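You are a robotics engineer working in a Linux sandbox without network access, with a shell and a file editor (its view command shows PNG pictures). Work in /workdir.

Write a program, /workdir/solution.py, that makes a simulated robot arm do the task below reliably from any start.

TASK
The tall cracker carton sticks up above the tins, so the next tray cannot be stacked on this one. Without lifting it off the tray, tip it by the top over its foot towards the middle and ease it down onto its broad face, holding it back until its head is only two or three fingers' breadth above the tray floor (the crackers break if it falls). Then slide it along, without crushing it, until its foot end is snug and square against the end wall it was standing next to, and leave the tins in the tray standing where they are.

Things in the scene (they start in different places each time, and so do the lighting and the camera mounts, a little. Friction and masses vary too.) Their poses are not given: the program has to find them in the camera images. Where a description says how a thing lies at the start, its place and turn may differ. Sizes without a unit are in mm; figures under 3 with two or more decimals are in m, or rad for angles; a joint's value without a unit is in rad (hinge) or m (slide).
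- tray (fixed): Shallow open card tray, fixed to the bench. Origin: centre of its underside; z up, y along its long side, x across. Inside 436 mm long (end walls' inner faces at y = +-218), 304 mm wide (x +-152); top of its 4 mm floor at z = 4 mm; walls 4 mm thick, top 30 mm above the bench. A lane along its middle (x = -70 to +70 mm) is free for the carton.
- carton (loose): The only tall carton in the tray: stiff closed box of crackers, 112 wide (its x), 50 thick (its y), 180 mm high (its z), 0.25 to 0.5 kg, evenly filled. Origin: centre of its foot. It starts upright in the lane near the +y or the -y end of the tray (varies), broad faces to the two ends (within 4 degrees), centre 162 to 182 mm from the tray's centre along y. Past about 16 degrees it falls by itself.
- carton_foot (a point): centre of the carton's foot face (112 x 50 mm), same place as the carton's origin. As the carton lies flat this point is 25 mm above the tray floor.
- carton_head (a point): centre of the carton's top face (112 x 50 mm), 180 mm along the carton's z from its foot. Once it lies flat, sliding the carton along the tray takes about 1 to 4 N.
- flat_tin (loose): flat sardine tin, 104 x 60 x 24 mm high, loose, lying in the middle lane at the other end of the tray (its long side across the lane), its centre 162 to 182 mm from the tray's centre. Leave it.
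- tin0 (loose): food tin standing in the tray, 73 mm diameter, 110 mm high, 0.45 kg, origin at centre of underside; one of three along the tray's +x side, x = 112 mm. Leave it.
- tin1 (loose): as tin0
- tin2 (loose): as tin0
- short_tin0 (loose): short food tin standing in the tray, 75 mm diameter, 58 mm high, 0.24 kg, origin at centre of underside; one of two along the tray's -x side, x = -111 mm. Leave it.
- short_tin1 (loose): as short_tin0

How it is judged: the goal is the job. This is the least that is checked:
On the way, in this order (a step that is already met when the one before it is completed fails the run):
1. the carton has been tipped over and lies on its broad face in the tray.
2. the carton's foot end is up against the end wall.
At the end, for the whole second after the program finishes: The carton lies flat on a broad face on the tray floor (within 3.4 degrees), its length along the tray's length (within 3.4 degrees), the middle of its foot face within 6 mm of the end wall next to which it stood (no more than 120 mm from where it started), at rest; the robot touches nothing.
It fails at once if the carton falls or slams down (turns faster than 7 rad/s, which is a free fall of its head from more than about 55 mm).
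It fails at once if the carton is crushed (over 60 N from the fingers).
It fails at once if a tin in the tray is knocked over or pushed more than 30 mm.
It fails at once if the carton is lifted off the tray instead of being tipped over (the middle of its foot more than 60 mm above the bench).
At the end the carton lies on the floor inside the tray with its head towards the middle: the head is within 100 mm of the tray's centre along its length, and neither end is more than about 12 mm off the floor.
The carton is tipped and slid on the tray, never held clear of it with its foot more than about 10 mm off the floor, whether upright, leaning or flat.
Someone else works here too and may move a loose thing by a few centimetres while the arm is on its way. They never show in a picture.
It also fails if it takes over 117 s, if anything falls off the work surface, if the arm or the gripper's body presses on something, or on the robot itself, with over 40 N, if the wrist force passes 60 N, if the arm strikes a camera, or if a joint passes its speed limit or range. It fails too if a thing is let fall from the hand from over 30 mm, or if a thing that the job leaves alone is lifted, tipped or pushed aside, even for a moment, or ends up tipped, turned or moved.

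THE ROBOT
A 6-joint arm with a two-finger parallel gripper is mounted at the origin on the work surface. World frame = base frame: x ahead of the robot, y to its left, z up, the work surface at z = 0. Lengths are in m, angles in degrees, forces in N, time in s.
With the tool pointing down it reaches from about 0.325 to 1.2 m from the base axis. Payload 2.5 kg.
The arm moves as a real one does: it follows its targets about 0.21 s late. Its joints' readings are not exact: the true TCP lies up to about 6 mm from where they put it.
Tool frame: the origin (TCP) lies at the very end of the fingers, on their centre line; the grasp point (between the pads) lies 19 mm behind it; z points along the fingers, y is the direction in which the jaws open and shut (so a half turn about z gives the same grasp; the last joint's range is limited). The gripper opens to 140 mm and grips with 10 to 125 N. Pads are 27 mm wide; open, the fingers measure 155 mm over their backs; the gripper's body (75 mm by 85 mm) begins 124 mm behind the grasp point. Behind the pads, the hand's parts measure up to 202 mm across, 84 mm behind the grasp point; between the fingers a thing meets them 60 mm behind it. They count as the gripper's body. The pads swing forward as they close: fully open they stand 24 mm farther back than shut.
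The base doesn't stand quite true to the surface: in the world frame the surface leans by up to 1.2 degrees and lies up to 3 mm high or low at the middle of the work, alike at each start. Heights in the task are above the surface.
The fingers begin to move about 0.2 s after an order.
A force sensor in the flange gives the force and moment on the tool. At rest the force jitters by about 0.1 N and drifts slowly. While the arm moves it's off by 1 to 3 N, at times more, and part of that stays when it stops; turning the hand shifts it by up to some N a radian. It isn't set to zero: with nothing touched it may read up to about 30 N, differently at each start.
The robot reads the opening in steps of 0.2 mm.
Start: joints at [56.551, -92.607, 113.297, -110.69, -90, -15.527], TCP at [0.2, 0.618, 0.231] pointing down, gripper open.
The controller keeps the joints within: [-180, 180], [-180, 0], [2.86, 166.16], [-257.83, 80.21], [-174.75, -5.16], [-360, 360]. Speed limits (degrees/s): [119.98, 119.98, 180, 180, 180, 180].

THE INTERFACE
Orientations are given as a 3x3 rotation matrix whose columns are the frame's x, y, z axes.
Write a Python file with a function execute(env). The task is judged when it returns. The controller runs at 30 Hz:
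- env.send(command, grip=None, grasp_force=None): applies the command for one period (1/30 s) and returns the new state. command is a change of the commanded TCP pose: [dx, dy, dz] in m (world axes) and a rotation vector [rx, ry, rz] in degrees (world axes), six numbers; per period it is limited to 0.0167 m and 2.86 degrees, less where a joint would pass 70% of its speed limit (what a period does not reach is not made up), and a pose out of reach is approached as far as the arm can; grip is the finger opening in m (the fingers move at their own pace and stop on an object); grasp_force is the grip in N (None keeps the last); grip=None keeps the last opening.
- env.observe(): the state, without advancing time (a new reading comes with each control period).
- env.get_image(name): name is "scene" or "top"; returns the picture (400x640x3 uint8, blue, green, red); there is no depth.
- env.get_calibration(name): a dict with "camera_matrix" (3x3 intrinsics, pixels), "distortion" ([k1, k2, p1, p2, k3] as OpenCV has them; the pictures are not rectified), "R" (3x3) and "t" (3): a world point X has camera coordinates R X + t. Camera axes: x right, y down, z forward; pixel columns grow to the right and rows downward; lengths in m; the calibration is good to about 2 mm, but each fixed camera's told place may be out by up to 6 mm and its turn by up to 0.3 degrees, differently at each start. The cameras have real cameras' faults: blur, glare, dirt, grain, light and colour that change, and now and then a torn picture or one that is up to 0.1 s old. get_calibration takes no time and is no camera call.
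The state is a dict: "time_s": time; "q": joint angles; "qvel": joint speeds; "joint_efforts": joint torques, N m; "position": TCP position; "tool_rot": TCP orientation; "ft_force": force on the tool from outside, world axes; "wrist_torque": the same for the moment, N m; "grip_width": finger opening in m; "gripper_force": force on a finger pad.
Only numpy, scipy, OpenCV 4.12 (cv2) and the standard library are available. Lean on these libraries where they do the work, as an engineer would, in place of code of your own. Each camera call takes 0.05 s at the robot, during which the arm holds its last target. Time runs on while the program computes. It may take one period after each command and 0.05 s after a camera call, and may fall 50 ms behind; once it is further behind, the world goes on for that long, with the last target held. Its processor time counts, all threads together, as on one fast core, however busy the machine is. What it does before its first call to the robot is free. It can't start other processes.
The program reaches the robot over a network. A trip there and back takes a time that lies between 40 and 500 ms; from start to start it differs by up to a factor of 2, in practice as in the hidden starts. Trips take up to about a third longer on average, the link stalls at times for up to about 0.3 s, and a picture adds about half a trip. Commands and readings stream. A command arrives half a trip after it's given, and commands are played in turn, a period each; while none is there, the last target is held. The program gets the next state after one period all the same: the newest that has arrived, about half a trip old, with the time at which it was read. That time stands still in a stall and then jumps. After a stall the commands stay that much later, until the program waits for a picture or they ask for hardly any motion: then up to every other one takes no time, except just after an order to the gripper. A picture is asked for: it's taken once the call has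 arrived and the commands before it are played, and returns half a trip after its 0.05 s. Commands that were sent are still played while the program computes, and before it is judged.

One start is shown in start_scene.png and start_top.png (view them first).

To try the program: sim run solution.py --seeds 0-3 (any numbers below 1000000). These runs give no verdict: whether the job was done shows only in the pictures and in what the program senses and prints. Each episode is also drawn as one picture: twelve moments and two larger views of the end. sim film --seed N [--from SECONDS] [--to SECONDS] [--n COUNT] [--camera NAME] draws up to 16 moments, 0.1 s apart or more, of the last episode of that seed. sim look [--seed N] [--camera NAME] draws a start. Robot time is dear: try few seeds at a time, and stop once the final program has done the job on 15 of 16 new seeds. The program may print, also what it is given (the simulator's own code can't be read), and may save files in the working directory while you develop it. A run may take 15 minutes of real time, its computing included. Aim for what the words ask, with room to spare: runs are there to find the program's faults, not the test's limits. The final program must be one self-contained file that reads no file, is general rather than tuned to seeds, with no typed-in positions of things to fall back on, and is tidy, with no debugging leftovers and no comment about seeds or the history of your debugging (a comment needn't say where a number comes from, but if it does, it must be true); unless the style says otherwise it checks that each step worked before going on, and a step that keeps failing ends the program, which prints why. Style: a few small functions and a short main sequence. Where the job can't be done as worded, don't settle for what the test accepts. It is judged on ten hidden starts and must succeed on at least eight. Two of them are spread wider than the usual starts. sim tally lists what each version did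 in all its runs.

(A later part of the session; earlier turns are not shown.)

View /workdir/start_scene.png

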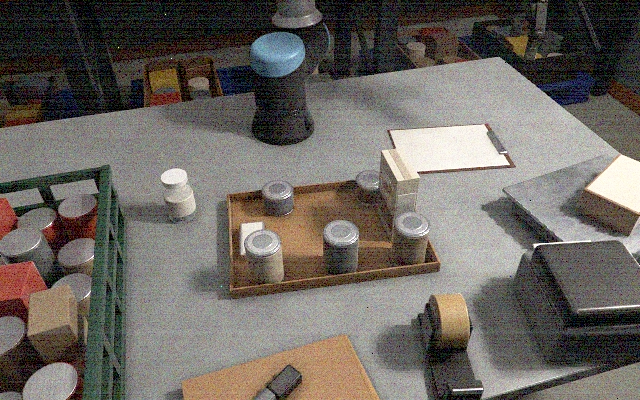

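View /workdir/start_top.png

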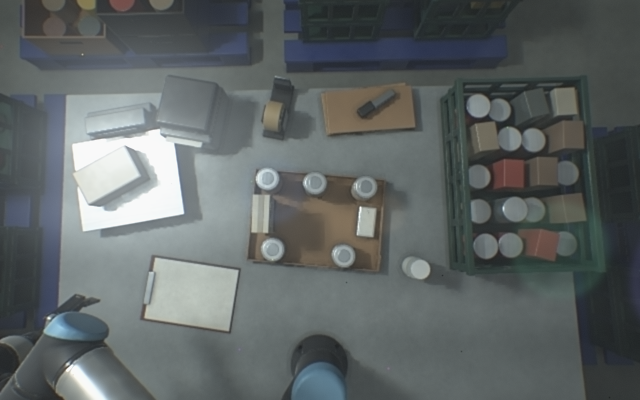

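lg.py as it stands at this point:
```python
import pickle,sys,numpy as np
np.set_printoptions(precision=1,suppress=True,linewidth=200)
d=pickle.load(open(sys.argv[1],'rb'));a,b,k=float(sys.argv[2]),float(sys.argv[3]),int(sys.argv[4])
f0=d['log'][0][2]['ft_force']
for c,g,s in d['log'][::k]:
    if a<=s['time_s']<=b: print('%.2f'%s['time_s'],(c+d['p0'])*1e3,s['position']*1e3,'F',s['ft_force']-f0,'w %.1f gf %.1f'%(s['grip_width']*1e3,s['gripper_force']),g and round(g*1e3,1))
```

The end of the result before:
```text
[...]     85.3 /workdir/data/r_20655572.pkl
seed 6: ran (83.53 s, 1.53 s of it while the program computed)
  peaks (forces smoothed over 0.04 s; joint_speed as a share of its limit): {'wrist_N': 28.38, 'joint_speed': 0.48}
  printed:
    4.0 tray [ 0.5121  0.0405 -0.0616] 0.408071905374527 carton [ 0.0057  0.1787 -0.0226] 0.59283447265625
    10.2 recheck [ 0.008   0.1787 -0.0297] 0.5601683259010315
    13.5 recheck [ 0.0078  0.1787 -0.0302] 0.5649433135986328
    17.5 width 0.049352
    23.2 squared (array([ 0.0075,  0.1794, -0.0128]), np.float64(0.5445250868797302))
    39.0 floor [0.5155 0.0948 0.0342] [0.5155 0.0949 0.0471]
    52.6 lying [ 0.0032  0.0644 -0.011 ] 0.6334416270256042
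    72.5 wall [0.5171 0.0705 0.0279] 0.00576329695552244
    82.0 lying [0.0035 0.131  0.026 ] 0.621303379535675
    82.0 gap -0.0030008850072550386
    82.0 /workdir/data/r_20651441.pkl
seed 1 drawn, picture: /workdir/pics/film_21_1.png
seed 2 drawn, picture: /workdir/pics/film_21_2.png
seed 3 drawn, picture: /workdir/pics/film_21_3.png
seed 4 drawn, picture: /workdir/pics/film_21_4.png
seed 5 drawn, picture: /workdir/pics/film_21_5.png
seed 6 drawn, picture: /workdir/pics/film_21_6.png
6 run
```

```bash
cd /workdir; python3 lg.py data/r_20547928.pkl 62 70 6; echo; python3 lg.py data/r_20548685.pkl 62 70 6; echo;  python3 lg.py data/r_20551540.pkl 66 72 6; echo;  python3 lg.py data/r_20655572.pkl 16 23 6; echo; python3 lg.py data/r_20651441.pkl 16 23 6
```

View /workdir/pics/film_21_1.png

```text
62.01 [553.   20.5  70. ] [553.   20.4  87.7] F [-6.9  5.3  0.7] w 39.9 gf 0.0 None
62.22 [553.   20.5  60.5] [553.   20.4  84.8] F [-6.7  5.8  0.6] w 39.9 gf 0.0 None
62.41 [553.   20.5  50.7] [553.   20.4  79.5] F [-6.5  5.9  0. ] w 39.9 gf 0.0 None
62.58 [553.   20.5  41.7] [553.1  20.4  72.9] F [-6.7  5.5  0.5] w 39.9 gf 0.0 None
62.82 [553.   20.5  34.2] [553.   20.4  62.3] F [-6.7  5.1 -0. ] w 39.9 gf 0.0 None
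63.01 [553.   20.5  29.4] [553.   20.4  53.1] F [-6.5  5.2  0.3] w 39.9 gf 0.0 None
63.22 [553.   20.5  28. ] [553.   20.4  43.8] F [-6.6  6.   0.1] w 39.9 gf 0.0 None
63.41 [553.   20.5  28. ] [553.   20.4  36.7] F [-6.8  5.8  0.5] w 39.9 gf 0.0 None
63.59 [553.   20.5  28. ] [553.   20.5  31.5] F [-6.8  5.8  0. ] w 39.9 gf 0.0 None
63.82 [553.   20.5  28. ] [553.   20.5  28.5] F [-6.4  6.   0.3] w 39.9 gf 0.0 None
63.99 [553.   20.5  28. ] [553.   20.5  28.1] F [-6.4  6.2  0.6] w 39.9 gf 0.0 None
64.21 [553.   20.5  28. ] [553.   20.5  28. ] F [-6.6  5.7  0.3] w 39.9 gf 0.0 None
64.41 [553.1  20.   28. ] [553.   20.5  28. ] F [-6.3  5.7  0.6] w 39.9 gf 0.0 None
64.60 [553.7  17.5  28. ] [553.   20.4  28. ] F [-6.6  5.8  0.7] w 39.9 gf 0.0 None
64.80 [554.6  13.3  28. ] [553.   20.4  28. ] F [-6.6  5.7  0.4] w 39.9 gf 0.0 None
64.99 [555.9   7.6  28. ] [553.1  20.   28. ] F [-6.5  6.1  0.4] w 39.9 gf 0.0 None
65.21 [557.4   1.   28. ] [553.6  17.8  28. ] F [-6.1  6.3  0.5] w 39.9 gf 0.0 None
65.41 [559.1  -6.3  28. ] [554.5  14.   28. ] F [-6.2  6.  -0.3] w 39.9 gf 0.0 None
65.61 [560.8 -14.   28. ] [555.7   8.7  28. ] F [-7.   6.2  0.6] w 39.9 gf 0.0 None
65.82 [562.5 -21.6  28. ] [557.2   2.   28. ] F [-7.7  6.1  0.4] w 39.9 gf 0.0 None
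66.02 [564.2 -28.8  28. ] [558.8  -5.1  28. ] F [-8.4  9.2  3. ] w 39.9 gf 2.1 None
66.22 [565.6 -35.3  28. ] [560.5 -12.4  28. ] F [-9.3 11.8  4.7] w 39.9 gf 2.8 None
66.42 [566.9 -40.7  28. ] [562.3 -20.   28.1] F [-8.7 11.1  5.2] w 39.9 gf 2.7 None
66.61 [567.7 -44.7  28. ] [563.9 -27.   28.1] F [-8.4 12.3  6. ] w 39.9 gf 3.0 None
66.82 [568.2 -46.8  28. ] [565.5 -33.7  28.1] F [-9.1 12.6  6.7] w 39.9 gf 3.3 None
67.02 [568.3 -47.1  28. ] [566.7 -39.   28.2] F [-8.5 12.9  7.9] w 39.9 gf 3.6 None
67.16 [568.3 -47.1  28. ] [567.5 -42.1  28.2] F [-8.4 13.3  8.5] w 39.9 gf 3.8 None
67.41 [568.3 -47.1  28. ] [568.3 -45.7  28.2] F [-8.9 13.2  8.2] w 39.9 gf 3.9 None
67.61 [568.4 -47.4  28. ] [568.5 -46.5  28.2] F [-9.1 13.2  8.6] w 39.9 gf 4.0 None
67.78 [568.5 -48.   28. ] [568.5 -46.7  28.2] F [-8.6 13.6  8.4] w 39.9 gf 4.0 None
68.00 [568.6 -48.6  28. ] [568.5 -46.7  28.2] F [-8.9 13.7  8.5] w 39.9 gf 4.0 None
68.21 [568.7 -48.7  28. ] [568.6 -46.9  28.2] F [-8.5 13.4  8.1] w 39.9 gf 3.8 None
68.41 [567.9 -45.4  28. ] [568.7 -47.5  28.2] F [-8.8 13.9  8.5] w 39.9 gf 3.9 None
68.61 [566.8 -40.4  28. ] [568.8 -48.1  28.2] F [-8.4 13.8  8.4] w 39.9 gf 4.0 None
68.82 [565.7 -35.9  28. ] [568.9 -48.1  28.2] F [-6.3  8.2  2.1] w 39.9 gf 1.1 None
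69.02 [565.4 -34.4  28.5] [568.  -45.7  28. ] F [-6.7  5.   0.8] w 39.9 gf 0.0 None
69.21 [565.4 -34.4  49.8] [567.  -41.3  28. ] F [-7.4  5.4  0.6] w 39.9 gf 0.0 None
69.40 [565.4 -34.4  93.8] [566.  -37.1  28. ] F [-7.5  4.6  0.6] w 39.9 gf 0.0 None
69.61 [565.4 -34.4 148.7] [565.3 -34.8  30.1] F [-6.9  5.5 -0.8] w 39.9 gf 0.0 None
69.82 [565.4 -34.4 202.6] [565.5 -34.5  49.5] F [-7.   6.3 -0.6] w 39.9 gf 0.0 None
69.99 [565.4 -34.4 243.7] [565.5 -34.4  76.3] F [-7.1  6.6 -0.6] w 39.9 gf 0.0 None

62.07 [582.9 -25.9  33.2] [582.9 -25.9  57.1] F [-1.2 -2.9  0.1] w 39.9 gf 0.0 None
62.27 [582.9 -25.9  28.9] [582.9 -25.9  47.6] F [-0.8 -1.9 -0.8] w 39.9 gf 0.0 None
62.45 [582.9 -25.9  28. ] [582.9 -25.9  39.8] F [-2.1 -1.8  0.3] w 39.9 gf 0.0 None
62.65 [582.9 -25.9  28. ] [582.8 -25.9  33.1] F [-1.5 -2.4  0.1] w 39.9 gf 0.0 None
62.82 [582.9 -25.9  28. ] [582.8 -25.9  29.7] F [-1.7 -1.9 -0.8] w 39.9 gf 0.0 None
63.07 [582.9 -25.9  28. ] [582.9 -25.9  28.2] F [-2.1 -2.  -0.5] w 39.9 gf 0.0 None
63.26 [582.9 -25.9  28. ] [582.9 -25.9  28. ] F [-1.8 -2.2  0.1] w 39.9 gf 0.0 None
63.46 [582.9 -26.7  28. ] [582.9 -25.9  28. ] F [-1.9 -2.   0.1] w 39.9 gf 0.0 None
63.67 [583.  -29.5  28. ] [582.9 -25.9  28. ] F [-2.  -2.  -0.1] w 39.9 gf 0.0 None
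63.85 [583.2 -34.   28. ] [582.9 -26.   28. ] F [-1.9 -1.7 -0.4] w 39.9 gf 0.0 None
64.07 [583.4 -39.8  28. ] [582.9 -27.6  28. ] F [-1.6 -2.6 -1. ] w 39.9 gf 0.0 None
64.26 [583.7 -46.7  28. ] [583.  -30.6  28. ] F [-1.6 -2.1 -0.5] w 39.9 gf 0.0 None
64.42 [583.9 -54.3  28. ] [583.2 -34.5  28. ] F [-1.7 -2.2  0. ] w 39.9 gf 0.0 None
64.66 [584.2 -62.3  28. ] [583.5 -41.4  28. ] F [-1.3 -2.  -0.5] w 39.9 gf 0.0 None
64.86 [584.5 -70.2  28. ] [583.7 -48.2  28. ] F [-2.8  3.   3.3] w 39.9 gf 2.7 None
65.07 [584.8 -77.8  28. ] [584.1 -55.7  28. ] F [-2.4  3.2  2.9] w 39.9 gf 2.6 None
65.26 [585.1 -84.7  28. ] [584.4 -63.3  28.1] F [-2.6  3.1  3.4] w 39.9 gf 2.8 None
65.47 [585.3 -90.6  28. ] [584.8 -71.4  28.1] F [-1.8  4.6  4.3] w 39.9 gf 3.2 None
65.64 [585.5 -95.1  28. ] [585.1 -77.8  28.2] F [-1.5  5.1  6.7] w 39.9 gf 3.5 None
65.86 [585.6 -97.9  28. ] [585.4 -84.9  28.2] F [-1.6  5.7  7. ] w 39.9 gf 3.9 None
66.03 [585.6 -98.6  28. ] [585.7 -89.9  28.3] F [-2.   6.   8.1] w 39.9 gf 4.1 None
66.27 [585.6 -98.6  28. ] [585.9 -94.9  28.3] F [-2.4  6.7  8.4] w 39.9 gf 4.4 None
66.46 [585.6 -98.6  28. ] [586.  -97.3  28.3] F [-1.2  7.6  9.3] w 39.9 gf 4.5 None
66.65 [585.6 -98.7  28. ] [586.  -98.   28.3] F [-2.   7.5  9.3] w 39.9 gf 4.5 None
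66.87 [585.7 -99.3  28. ] [586.  -98.1  28.3] F [-2.   7.2  9.1] w 39.9 gf 4.5 None
67.06 [585.7 -99.9  28. ] [586.  -98.2  28.3] F [-2.1  7.6  9.2] w 39.9 gf 4.5 None
67.26 [ 585.7 -100.5   28. ] [586.  -98.5  28.3] F [-1.9  7.2  9. ] w 39.9 gf 4.5 None
67.44 [ 585.7 -101.1   28. ] [586.1 -99.   28.3] F [-2.1  6.8  8.7] w 39.9 gf 4.5 None
67.63 [ 585.7 -101.7   28. ] [586.1 -99.5  28.3] F [-2.3  7.1  8.8] w 39.9 gf 4.6 None
67.83 [ 585.8 -102.3   28. ] [ 586.1 -100.1   28.3] F [-2.3  7.4  8.8] w 39.9 gf 4.6 None
68.07 [ 585.8 -102.9   28. ] [ 586.2 -100.8   28.3] F [-2.5  7.9  9. ] w 39.9 gf 4.7 None
68.25 [ 585.8 -103.5   28. ] [ 586.2 -101.4   28.3] F [-1.6  8.1  9.4] w 39.9 gf 4.7 None
68.47 [ 585.8 -104.1   28. ] [ 586.2 -102.    28.3] F [-1.8  7.8  9.8] w 39.9 gf 4.7 None
68.66 [ 585.8 -103.2   28. ] [ 586.2 -102.6   28.4] F [-1.8  7.8  9.2] w 39.9 gf 4.8 None
68.87 [585.6 -98.7  28. ] [ 586.3 -103.2   28.4] F [-1.2  7.7  9.8] w 39.9 gf 4.8 None
69.07 [585.4 -93.2  28. ] [ 586.3 -103.4   28.4] F [-0.7  5.6  8. ] w 39.9 gf 3.8 None
69.27 [585.3 -89.6  28. ] [ 585.8 -101.6   28. ] F [-0.3 -2.8 -0.4] w 39.9 gf 0.0 None
69.45 [585.3 -89.3  35.5] [585.6 -97.5  28. ] F [-1.8 -2.  -0.2] w 39.9 gf 0.0 None
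69.67 [585.3 -89.3  69.7] [585.4 -92.3  28. ] F [-1.8 -2.6 -0.1] w 39.9 gf 0.0 None
69.87 [585.3 -89.3 120.6] [585.2 -89.9  28.8] F [-1.5 -2.4 -1.1] w 39.9 gf 0.0 None

66.15 [534.7 -35.5  28. ] [536.1 -31.5  28.4] F [1.7 7.7 6.5] w 39.9 gf 3.7 None
66.35 [534.7 -35.5  28. ] [535.6 -34.   28.4] F [1.4 7.9 7.1] w 39.9 gf 3.7 None
66.56 [534.7 -35.5  28. ] [535.4 -35.   28.4] F [1.3 7.5 7.2] w 39.9 gf 3.8 None
66.77 [534.6 -36.   28. ] [535.3 -35.1  28.4] F [1.6 7.9 6.9] w 39.9 gf 3.8 None
66.96 [534.5 -36.5  28. ] [535.3 -35.1  28.4] F [1.3 7.9 7. ] w 39.9 gf 3.8 None
67.17 [534.4 -37.1  28. ] [535.3 -35.2  28.4] F [1.7 9.1 7.4] w 39.9 gf 4.4 None
67.33 [534.3 -37.7  28. ] [535.2 -35.5  28.4] F [2.1 7.8 6.8] w 39.9 gf 3.8 None
67.56 [534.1 -38.3  28. ] [535.1 -36.2  28.4] F [1.3 7.6 7.2] w 39.9 gf 3.8 None
67.77 [534.  -38.9  28. ] [535.  -36.8  28.4] F [1.2 7.7 7.5] w 39.9 gf 3.9 None
67.97 [533.9 -39.5  28. ] [534.9 -37.4  28.4] F [1.2 8.3 7.6] w 39.9 gf 3.9 None
68.16 [533.8 -40.1  28. ] [534.8 -37.9  28.4] F [1.7 7.9 7.6] w 39.9 gf 3.9 None
68.34 [533.7 -40.6  28. ] [534.6 -38.5  28.4] F [1.6 7.9 7.7] w 39.9 gf 4.0 None
68.57 [533.5 -41.2  28. ] [534.5 -39.1  28.4] F [2.1 8.3 7.5] w 39.9 gf 4.0 None
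68.77 [533.4 -41.8  28. ] [534.4 -39.8  28.4] F [1.5 8.7 7.8] w 39.9 gf 4.0 None
68.97 [533.3 -42.4  28. ] [534.3 -40.3  28.4] F [2.  8.1 7.8] w 39.9 gf 4.0 None
69.16 [533.2 -43.   28. ] [534.2 -40.9  28.4] F [2.2 8.1 7.4] w 39.9 gf 4.1 None
69.35 [533.  -43.6  28. ] [534.  -41.5  28.4] F [1.3 8.4 7.9] w 39.9 gf 4.1 None
69.55 [532.9 -44.2  28. ] [533.9 -42.1  28.5] F [1.3 8.5 7.9] w 39.9 gf 4.1 None
69.77 [532.8 -44.8  28. ] [533.8 -42.7  28.4] F [0.9 8.3 8.8] w 39.9 gf 4.2 None
69.96 [532.7 -45.3  28. ] [533.7 -43.2  28.5] F [0.9 8.7 8.4] w 39.9 gf 4.2 None
70.15 [532.5 -45.9  28. ] [533.6 -43.8  28.5] F [1.2 8.7 8.5] w 39.9 gf 4.2 None
70.37 [532.4 -46.5  28. ] [533.5 -44.4  28.5] F [1.4 9.2 9. ] w 39.9 gf 4.3 None
70.54 [532.3 -47.1  28. ] [533.4 -45.   28.5] F [1.6 9.  9.1] w 39.9 gf 4.3 None
70.77 [532.2 -47.7  28. ] [533.2 -45.6  28.5] F [2.  8.7 9.2] w 39.9 gf 4.3 None
70.96 [532.1 -48.3  28. ] [533.1 -46.2  28.5] F [1.7 8.5 9.7] w 39.9 gf 4.4 None
71.14 [532.2 -47.5  28. ] [533.1 -46.4  28.5] F [ 2.5 14.9 11.8] w 39.9 gf 7.5 None
71.35 [533.1 -43.3  28. ] [533.  -46.5  28.5] F [ 3.5 20.9 13.9] w 39.9 gf 10.5 None
71.57 [534.2 -38.1  28. ] [533.  -46.6  28.5] F [ 4.1 26.7 15.7] w 39.9 gf 13.1 None
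71.77 [535.  -34.4  28. ] [533.1 -46.1  28.5] F [1.9 6.9 7.6] w 39.9 gf 3.2 None
71.96 [535.1 -33.8  32.3] [533.2 -43.1  28. ] F [ 0.2  0.3 -0.2] w 39.9 gf 0.0 None

16.04 [516.7 259.5 152. ] [516.7 259.5 152. ] F [ 3.3 -1.9  0.2] w 80.1 gf 0.0 76.4
16.24 [516.7 259.5 152. ] [516.7 259.5 152. ] F [ 3.5 -2.   0.1] w 80.1 gf 0.0 70.0
16.44 [516.7 259.5 152. ] [516.7 259.5 152. ] F [ 3.2 -2.   0.1] w 79.9 gf 0.0 61.9
16.63 [516.7 259.5 152. ] [516.7 259.5 152. ] F [ 3.1 -1.9  0.1] w 77.9 gf 0.0 53.1
16.84 [516.7 259.5 152. ] [516.7 259.5 152. ] F [ 3.3 -1.8  0.3] w 71.9 gf 0.0 45.0
17.04 [516.7 259.5 152. ] [516.7 259.5 152. ] F [ 3.2 -2.1  0.3] w 64.2 gf 0.0 38.6
17.24 [516.7 259.5 152. ] [516.7 259.5 152. ] F [ 3.3 -1.9  0.1] w 55.6 gf 0.0 35.2
17.43 [516.7 259.5 152. ] [516.8 259.6 152.2] F [ 2.1 -0.8  3.4] w 50.1 gf 19.3 None
17.62 [516.7 259.5 152. ] [516.8 259.6 152.2] F [ 2.  -0.8  3. ] w 50.1 gf 19.3 None
17.84 [516.7 259.5 152. ] [516.8 259.6 152.2] F [ 2.4 -0.7  3.2] w 50.1 gf 19.3 None
18.03 [516.7 259.5 152. ] [516.8 259.6 152.2] F [ 2.  -0.9  3.3] w 50.1 gf 19.3 None
18.23 [516.7 259.5 152. ] [516.8 259.6 152.2] F [ 2.3 -0.9  3.1] w 50.1 gf 19.3 None
18.43 [516.7 259.5 152. ] [516.8 259.6 152.2] F [ 2.1 -0.9  3.3] w 50.1 gf 19.3 None
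18.64 [517.2 259.4 152. ] [516.8 259.6 152.2] F [ 2.3 -0.7  3.2] w 50.1 gf 19.3 None
18.83 [519.4 259.2 152. ] [516.8 259.6 152.2] F [ 1.9 -0.8  3.2] w 50.1 gf 19.3 None
19.04 [521.9 258.9 152. ] [516.8 259.6 152.2] F [ 2.2 -0.8  3.2] w 50.1 gf 19.3 None
19.23 [523.3 258.7 152. ] [517.2 259.6 152.2] F [0.5 0.2 5. ] w 50.1 gf 19.2 None
19.44 [523.3 258.7 152. ] [519.  259.6 152.5] F [-1.   1.1 11.3] w 50.1 gf 19.4 None
19.64 [523.3 258.7 152. ] [521.4 259.3 152.8] F [-2.3  1.  17. ] w 50.1 gf 18.5 None
19.82 [523.3 258.7 152. ] [523.2 259.1 153. ] F [-2.5 -0.8 17.8] w 49.8 gf 18.4 None
20.04 [523.3 258.7 152. ] [523.9 259.  153. ] F [-2.8 -1.1 17. ] w 49.6 gf 18.3 None
20.24 [523.3 258.7 152. ] [524.  259.  153.1] F [-3.4 -0.8 17.6] w 49.6 gf 18.3 None
20.44 [523.3 258.7 152. ] [524. 259. 153.] F [-3.1 -0.7 17.8] w 49.6 gf 18.3 None
20.65 [523.3 258.7 152. ] [524.  259.  153.1] F [-2.8 -0.9 18. ] w 49.6 gf 18.3 None
20.84 [523.3 258.7 152. ] [524.  259.  153.1] F [-2.8 -0.7 17.8] w 49.6 gf 18.3 None
21.01 [523.3 258.7 152. ] [524.  259.  153.1] F [-3.1 -0.9 17.6] w 49.6 gf 18.3 None
21.24 [523.3 258.7 152. ] [524.  259.  153.1] F [-2.9 -0.8 18. ] w 49.6 gf 18.3 None
21.42 [523.3 258.7 152. ] [524.  259.  153.1] F [-3.2 -0.9 17.7] w 49.6 gf 18.3 None
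21.64 [523.3 258.7 152. ] [524.  259.  153.1] F [-3.2 -0.9 18.1] w 49.6 gf 18.3 None
21.83 [523.3 258.7 152. ] [524.  259.  153.1] F [-2.6 -0.8 17.9] w 49.6 gf 18.3 None
22.02 [523.3 258.7 152. ] [523.4 258.8 152.2] F [ 3.7 -2.1  0.4] w 55.1 gf 0.0 None
22.23 [523.3 258.7 152. ] [523.3 258.7 152. ] F [ 3.6 -1.9  0.2] w 55.1 gf 0.0 None
22.42 [523.3 258.7 152. ] [523.3 258.7 152. ] F [ 4.  -2.   0.4] w 55.1 gf 0.0 None

16.14 [528.8 218.6 152. ] [528.8 218.6 152. ] F [ 2.4 -4.7  0.2] w 55.6 gf 0.0 35.5
16.36 [528.8 218.6 152. ] [528.9 218.6 152.2] F [ 0.8 -4.3  3.3] w 49.4 gf 19.6 None
16.57 [528.8 218.6 152. ] [528.9 218.6 152.2] F [ 0.9 -4.3  3.4] w 49.4 gf 19.6 None
16.77 [528.8 218.6 152. ] [528.9 218.6 152.2] F [ 0.9 -4.4  3.3] w 49.4 gf 19.6 None
16.98 [528.8 218.6 152. ] [528.9 218.6 152.2] F [ 0.7 -4.6  3.2] w 49.4 gf 19.6 None
17.05 [528.8 218.6 152. ] [528.9 218.6 152.2] F [ 0.9 -4.3  3.5] w 49.4 gf 19.6 None
17.38 [528.8 218.6 152. ] [528.9 218.6 152.2] F [ 0.9 -4.3  3.7] w 49.4 gf 19.6 None
17.57 [528.5 218.6 152. ] [528.9 218.6 152.2] F [ 1.  -4.2  3.3] w 49.4 gf 19.6 None
17.77 [526.5 218.7 152. ] [528.9 218.6 152.2] F [ 1.  -4.1  3.4] w 49.4 gf 19.6 None
17.98 [524.2 218.8 152. ] [528.9 218.6 152.2] F [ 1.  -4.5  2.8] w 49.4 gf 19.6 None
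18.18 [523.1 218.9 152. ] [528.2 218.6 152.3] F [ 4.1 -4.4  2.3] w 49.4 gf 19.5 None
18.37 [523.1 218.9 152. ] [527.  218.7 152.5] F [ 4.8 -5.2  4.2] w 49.4 gf 19.5 None
18.58 [523.1 218.9 152. ] [525.3 218.8 152.9] F [ 6.6 -5.4  6.4] w 49.4 gf 19.5 None
18.77 [523.1 218.9 152. ] [524.5 218.9 153. ] F [ 7.1 -5.1  6.3] w 49.4 gf 19.2 None
18.98 [523.1 218.9 152. ] [524.4 219.  153.1] F [ 6.9 -4.5  6.8] w 49.4 gf 19.2 None
19.14 [523.1 218.9 152. ] [524.3 219.  153.1] F [ 7.1 -4.4  6.8] w 49.4 gf 19.2 None
19.37 [523.1 218.9 152. ] [524.3 219.  153.1] F [ 6.9 -4.5  6.6] w 49.4 gf 19.2 None
19.57 [523.1 218.9 152. ] [524.3 219.  153.1] F [ 7.1 -4.3  7.1] w 49.4 gf 19.2 None
19.77 [523.1 218.9 152. ] [524.3 219.  153.1] F [ 6.8 -4.8  6.7] w 49.4 gf 19.2 None
19.98 [523.1 218.9 152. ] [524.3 219.  153.1] F [ 6.9 -4.3  7.1] w 49.4 gf 19.2 None
20.15 [523.1 218.9 152. ] [524.3 219.  153.1] F [ 7.1 -4.   7. ] w 49.4 gf 19.2 None
20.37 [523.1 218.9 152. ] [524.3 219.  153.1] F [ 7.1 -4.3  7. ] w 49.4 gf 19.2 None
20.57 [523.1 218.9 152. ] [524.3 219.  153.1] F [ 7.1 -4.4  7.1] w 49.4 gf 19.2 None
20.78 [523.1 218.9 152. ] [524.3 219.  153.1] F [ 3.  -4.8  2.8] w 50.1 gf 2.7 None
20.96 [523.1 218.9 152. ] [523.1 218.9 152. ] F [ 2.1 -4.9  0.3] w 55.1 gf 0.0 None
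21.18 [523.1 218.9 152. ] [523.1 218.9 152. ] F [ 2.1 -4.8 -0.1] w 55.1 gf 0.0 None
21.38 [523.1 218.9 152. ] [523.1 218.9 152. ] F [ 2.2 -4.9  0.2] w 55.1 gf 0.0 None
```

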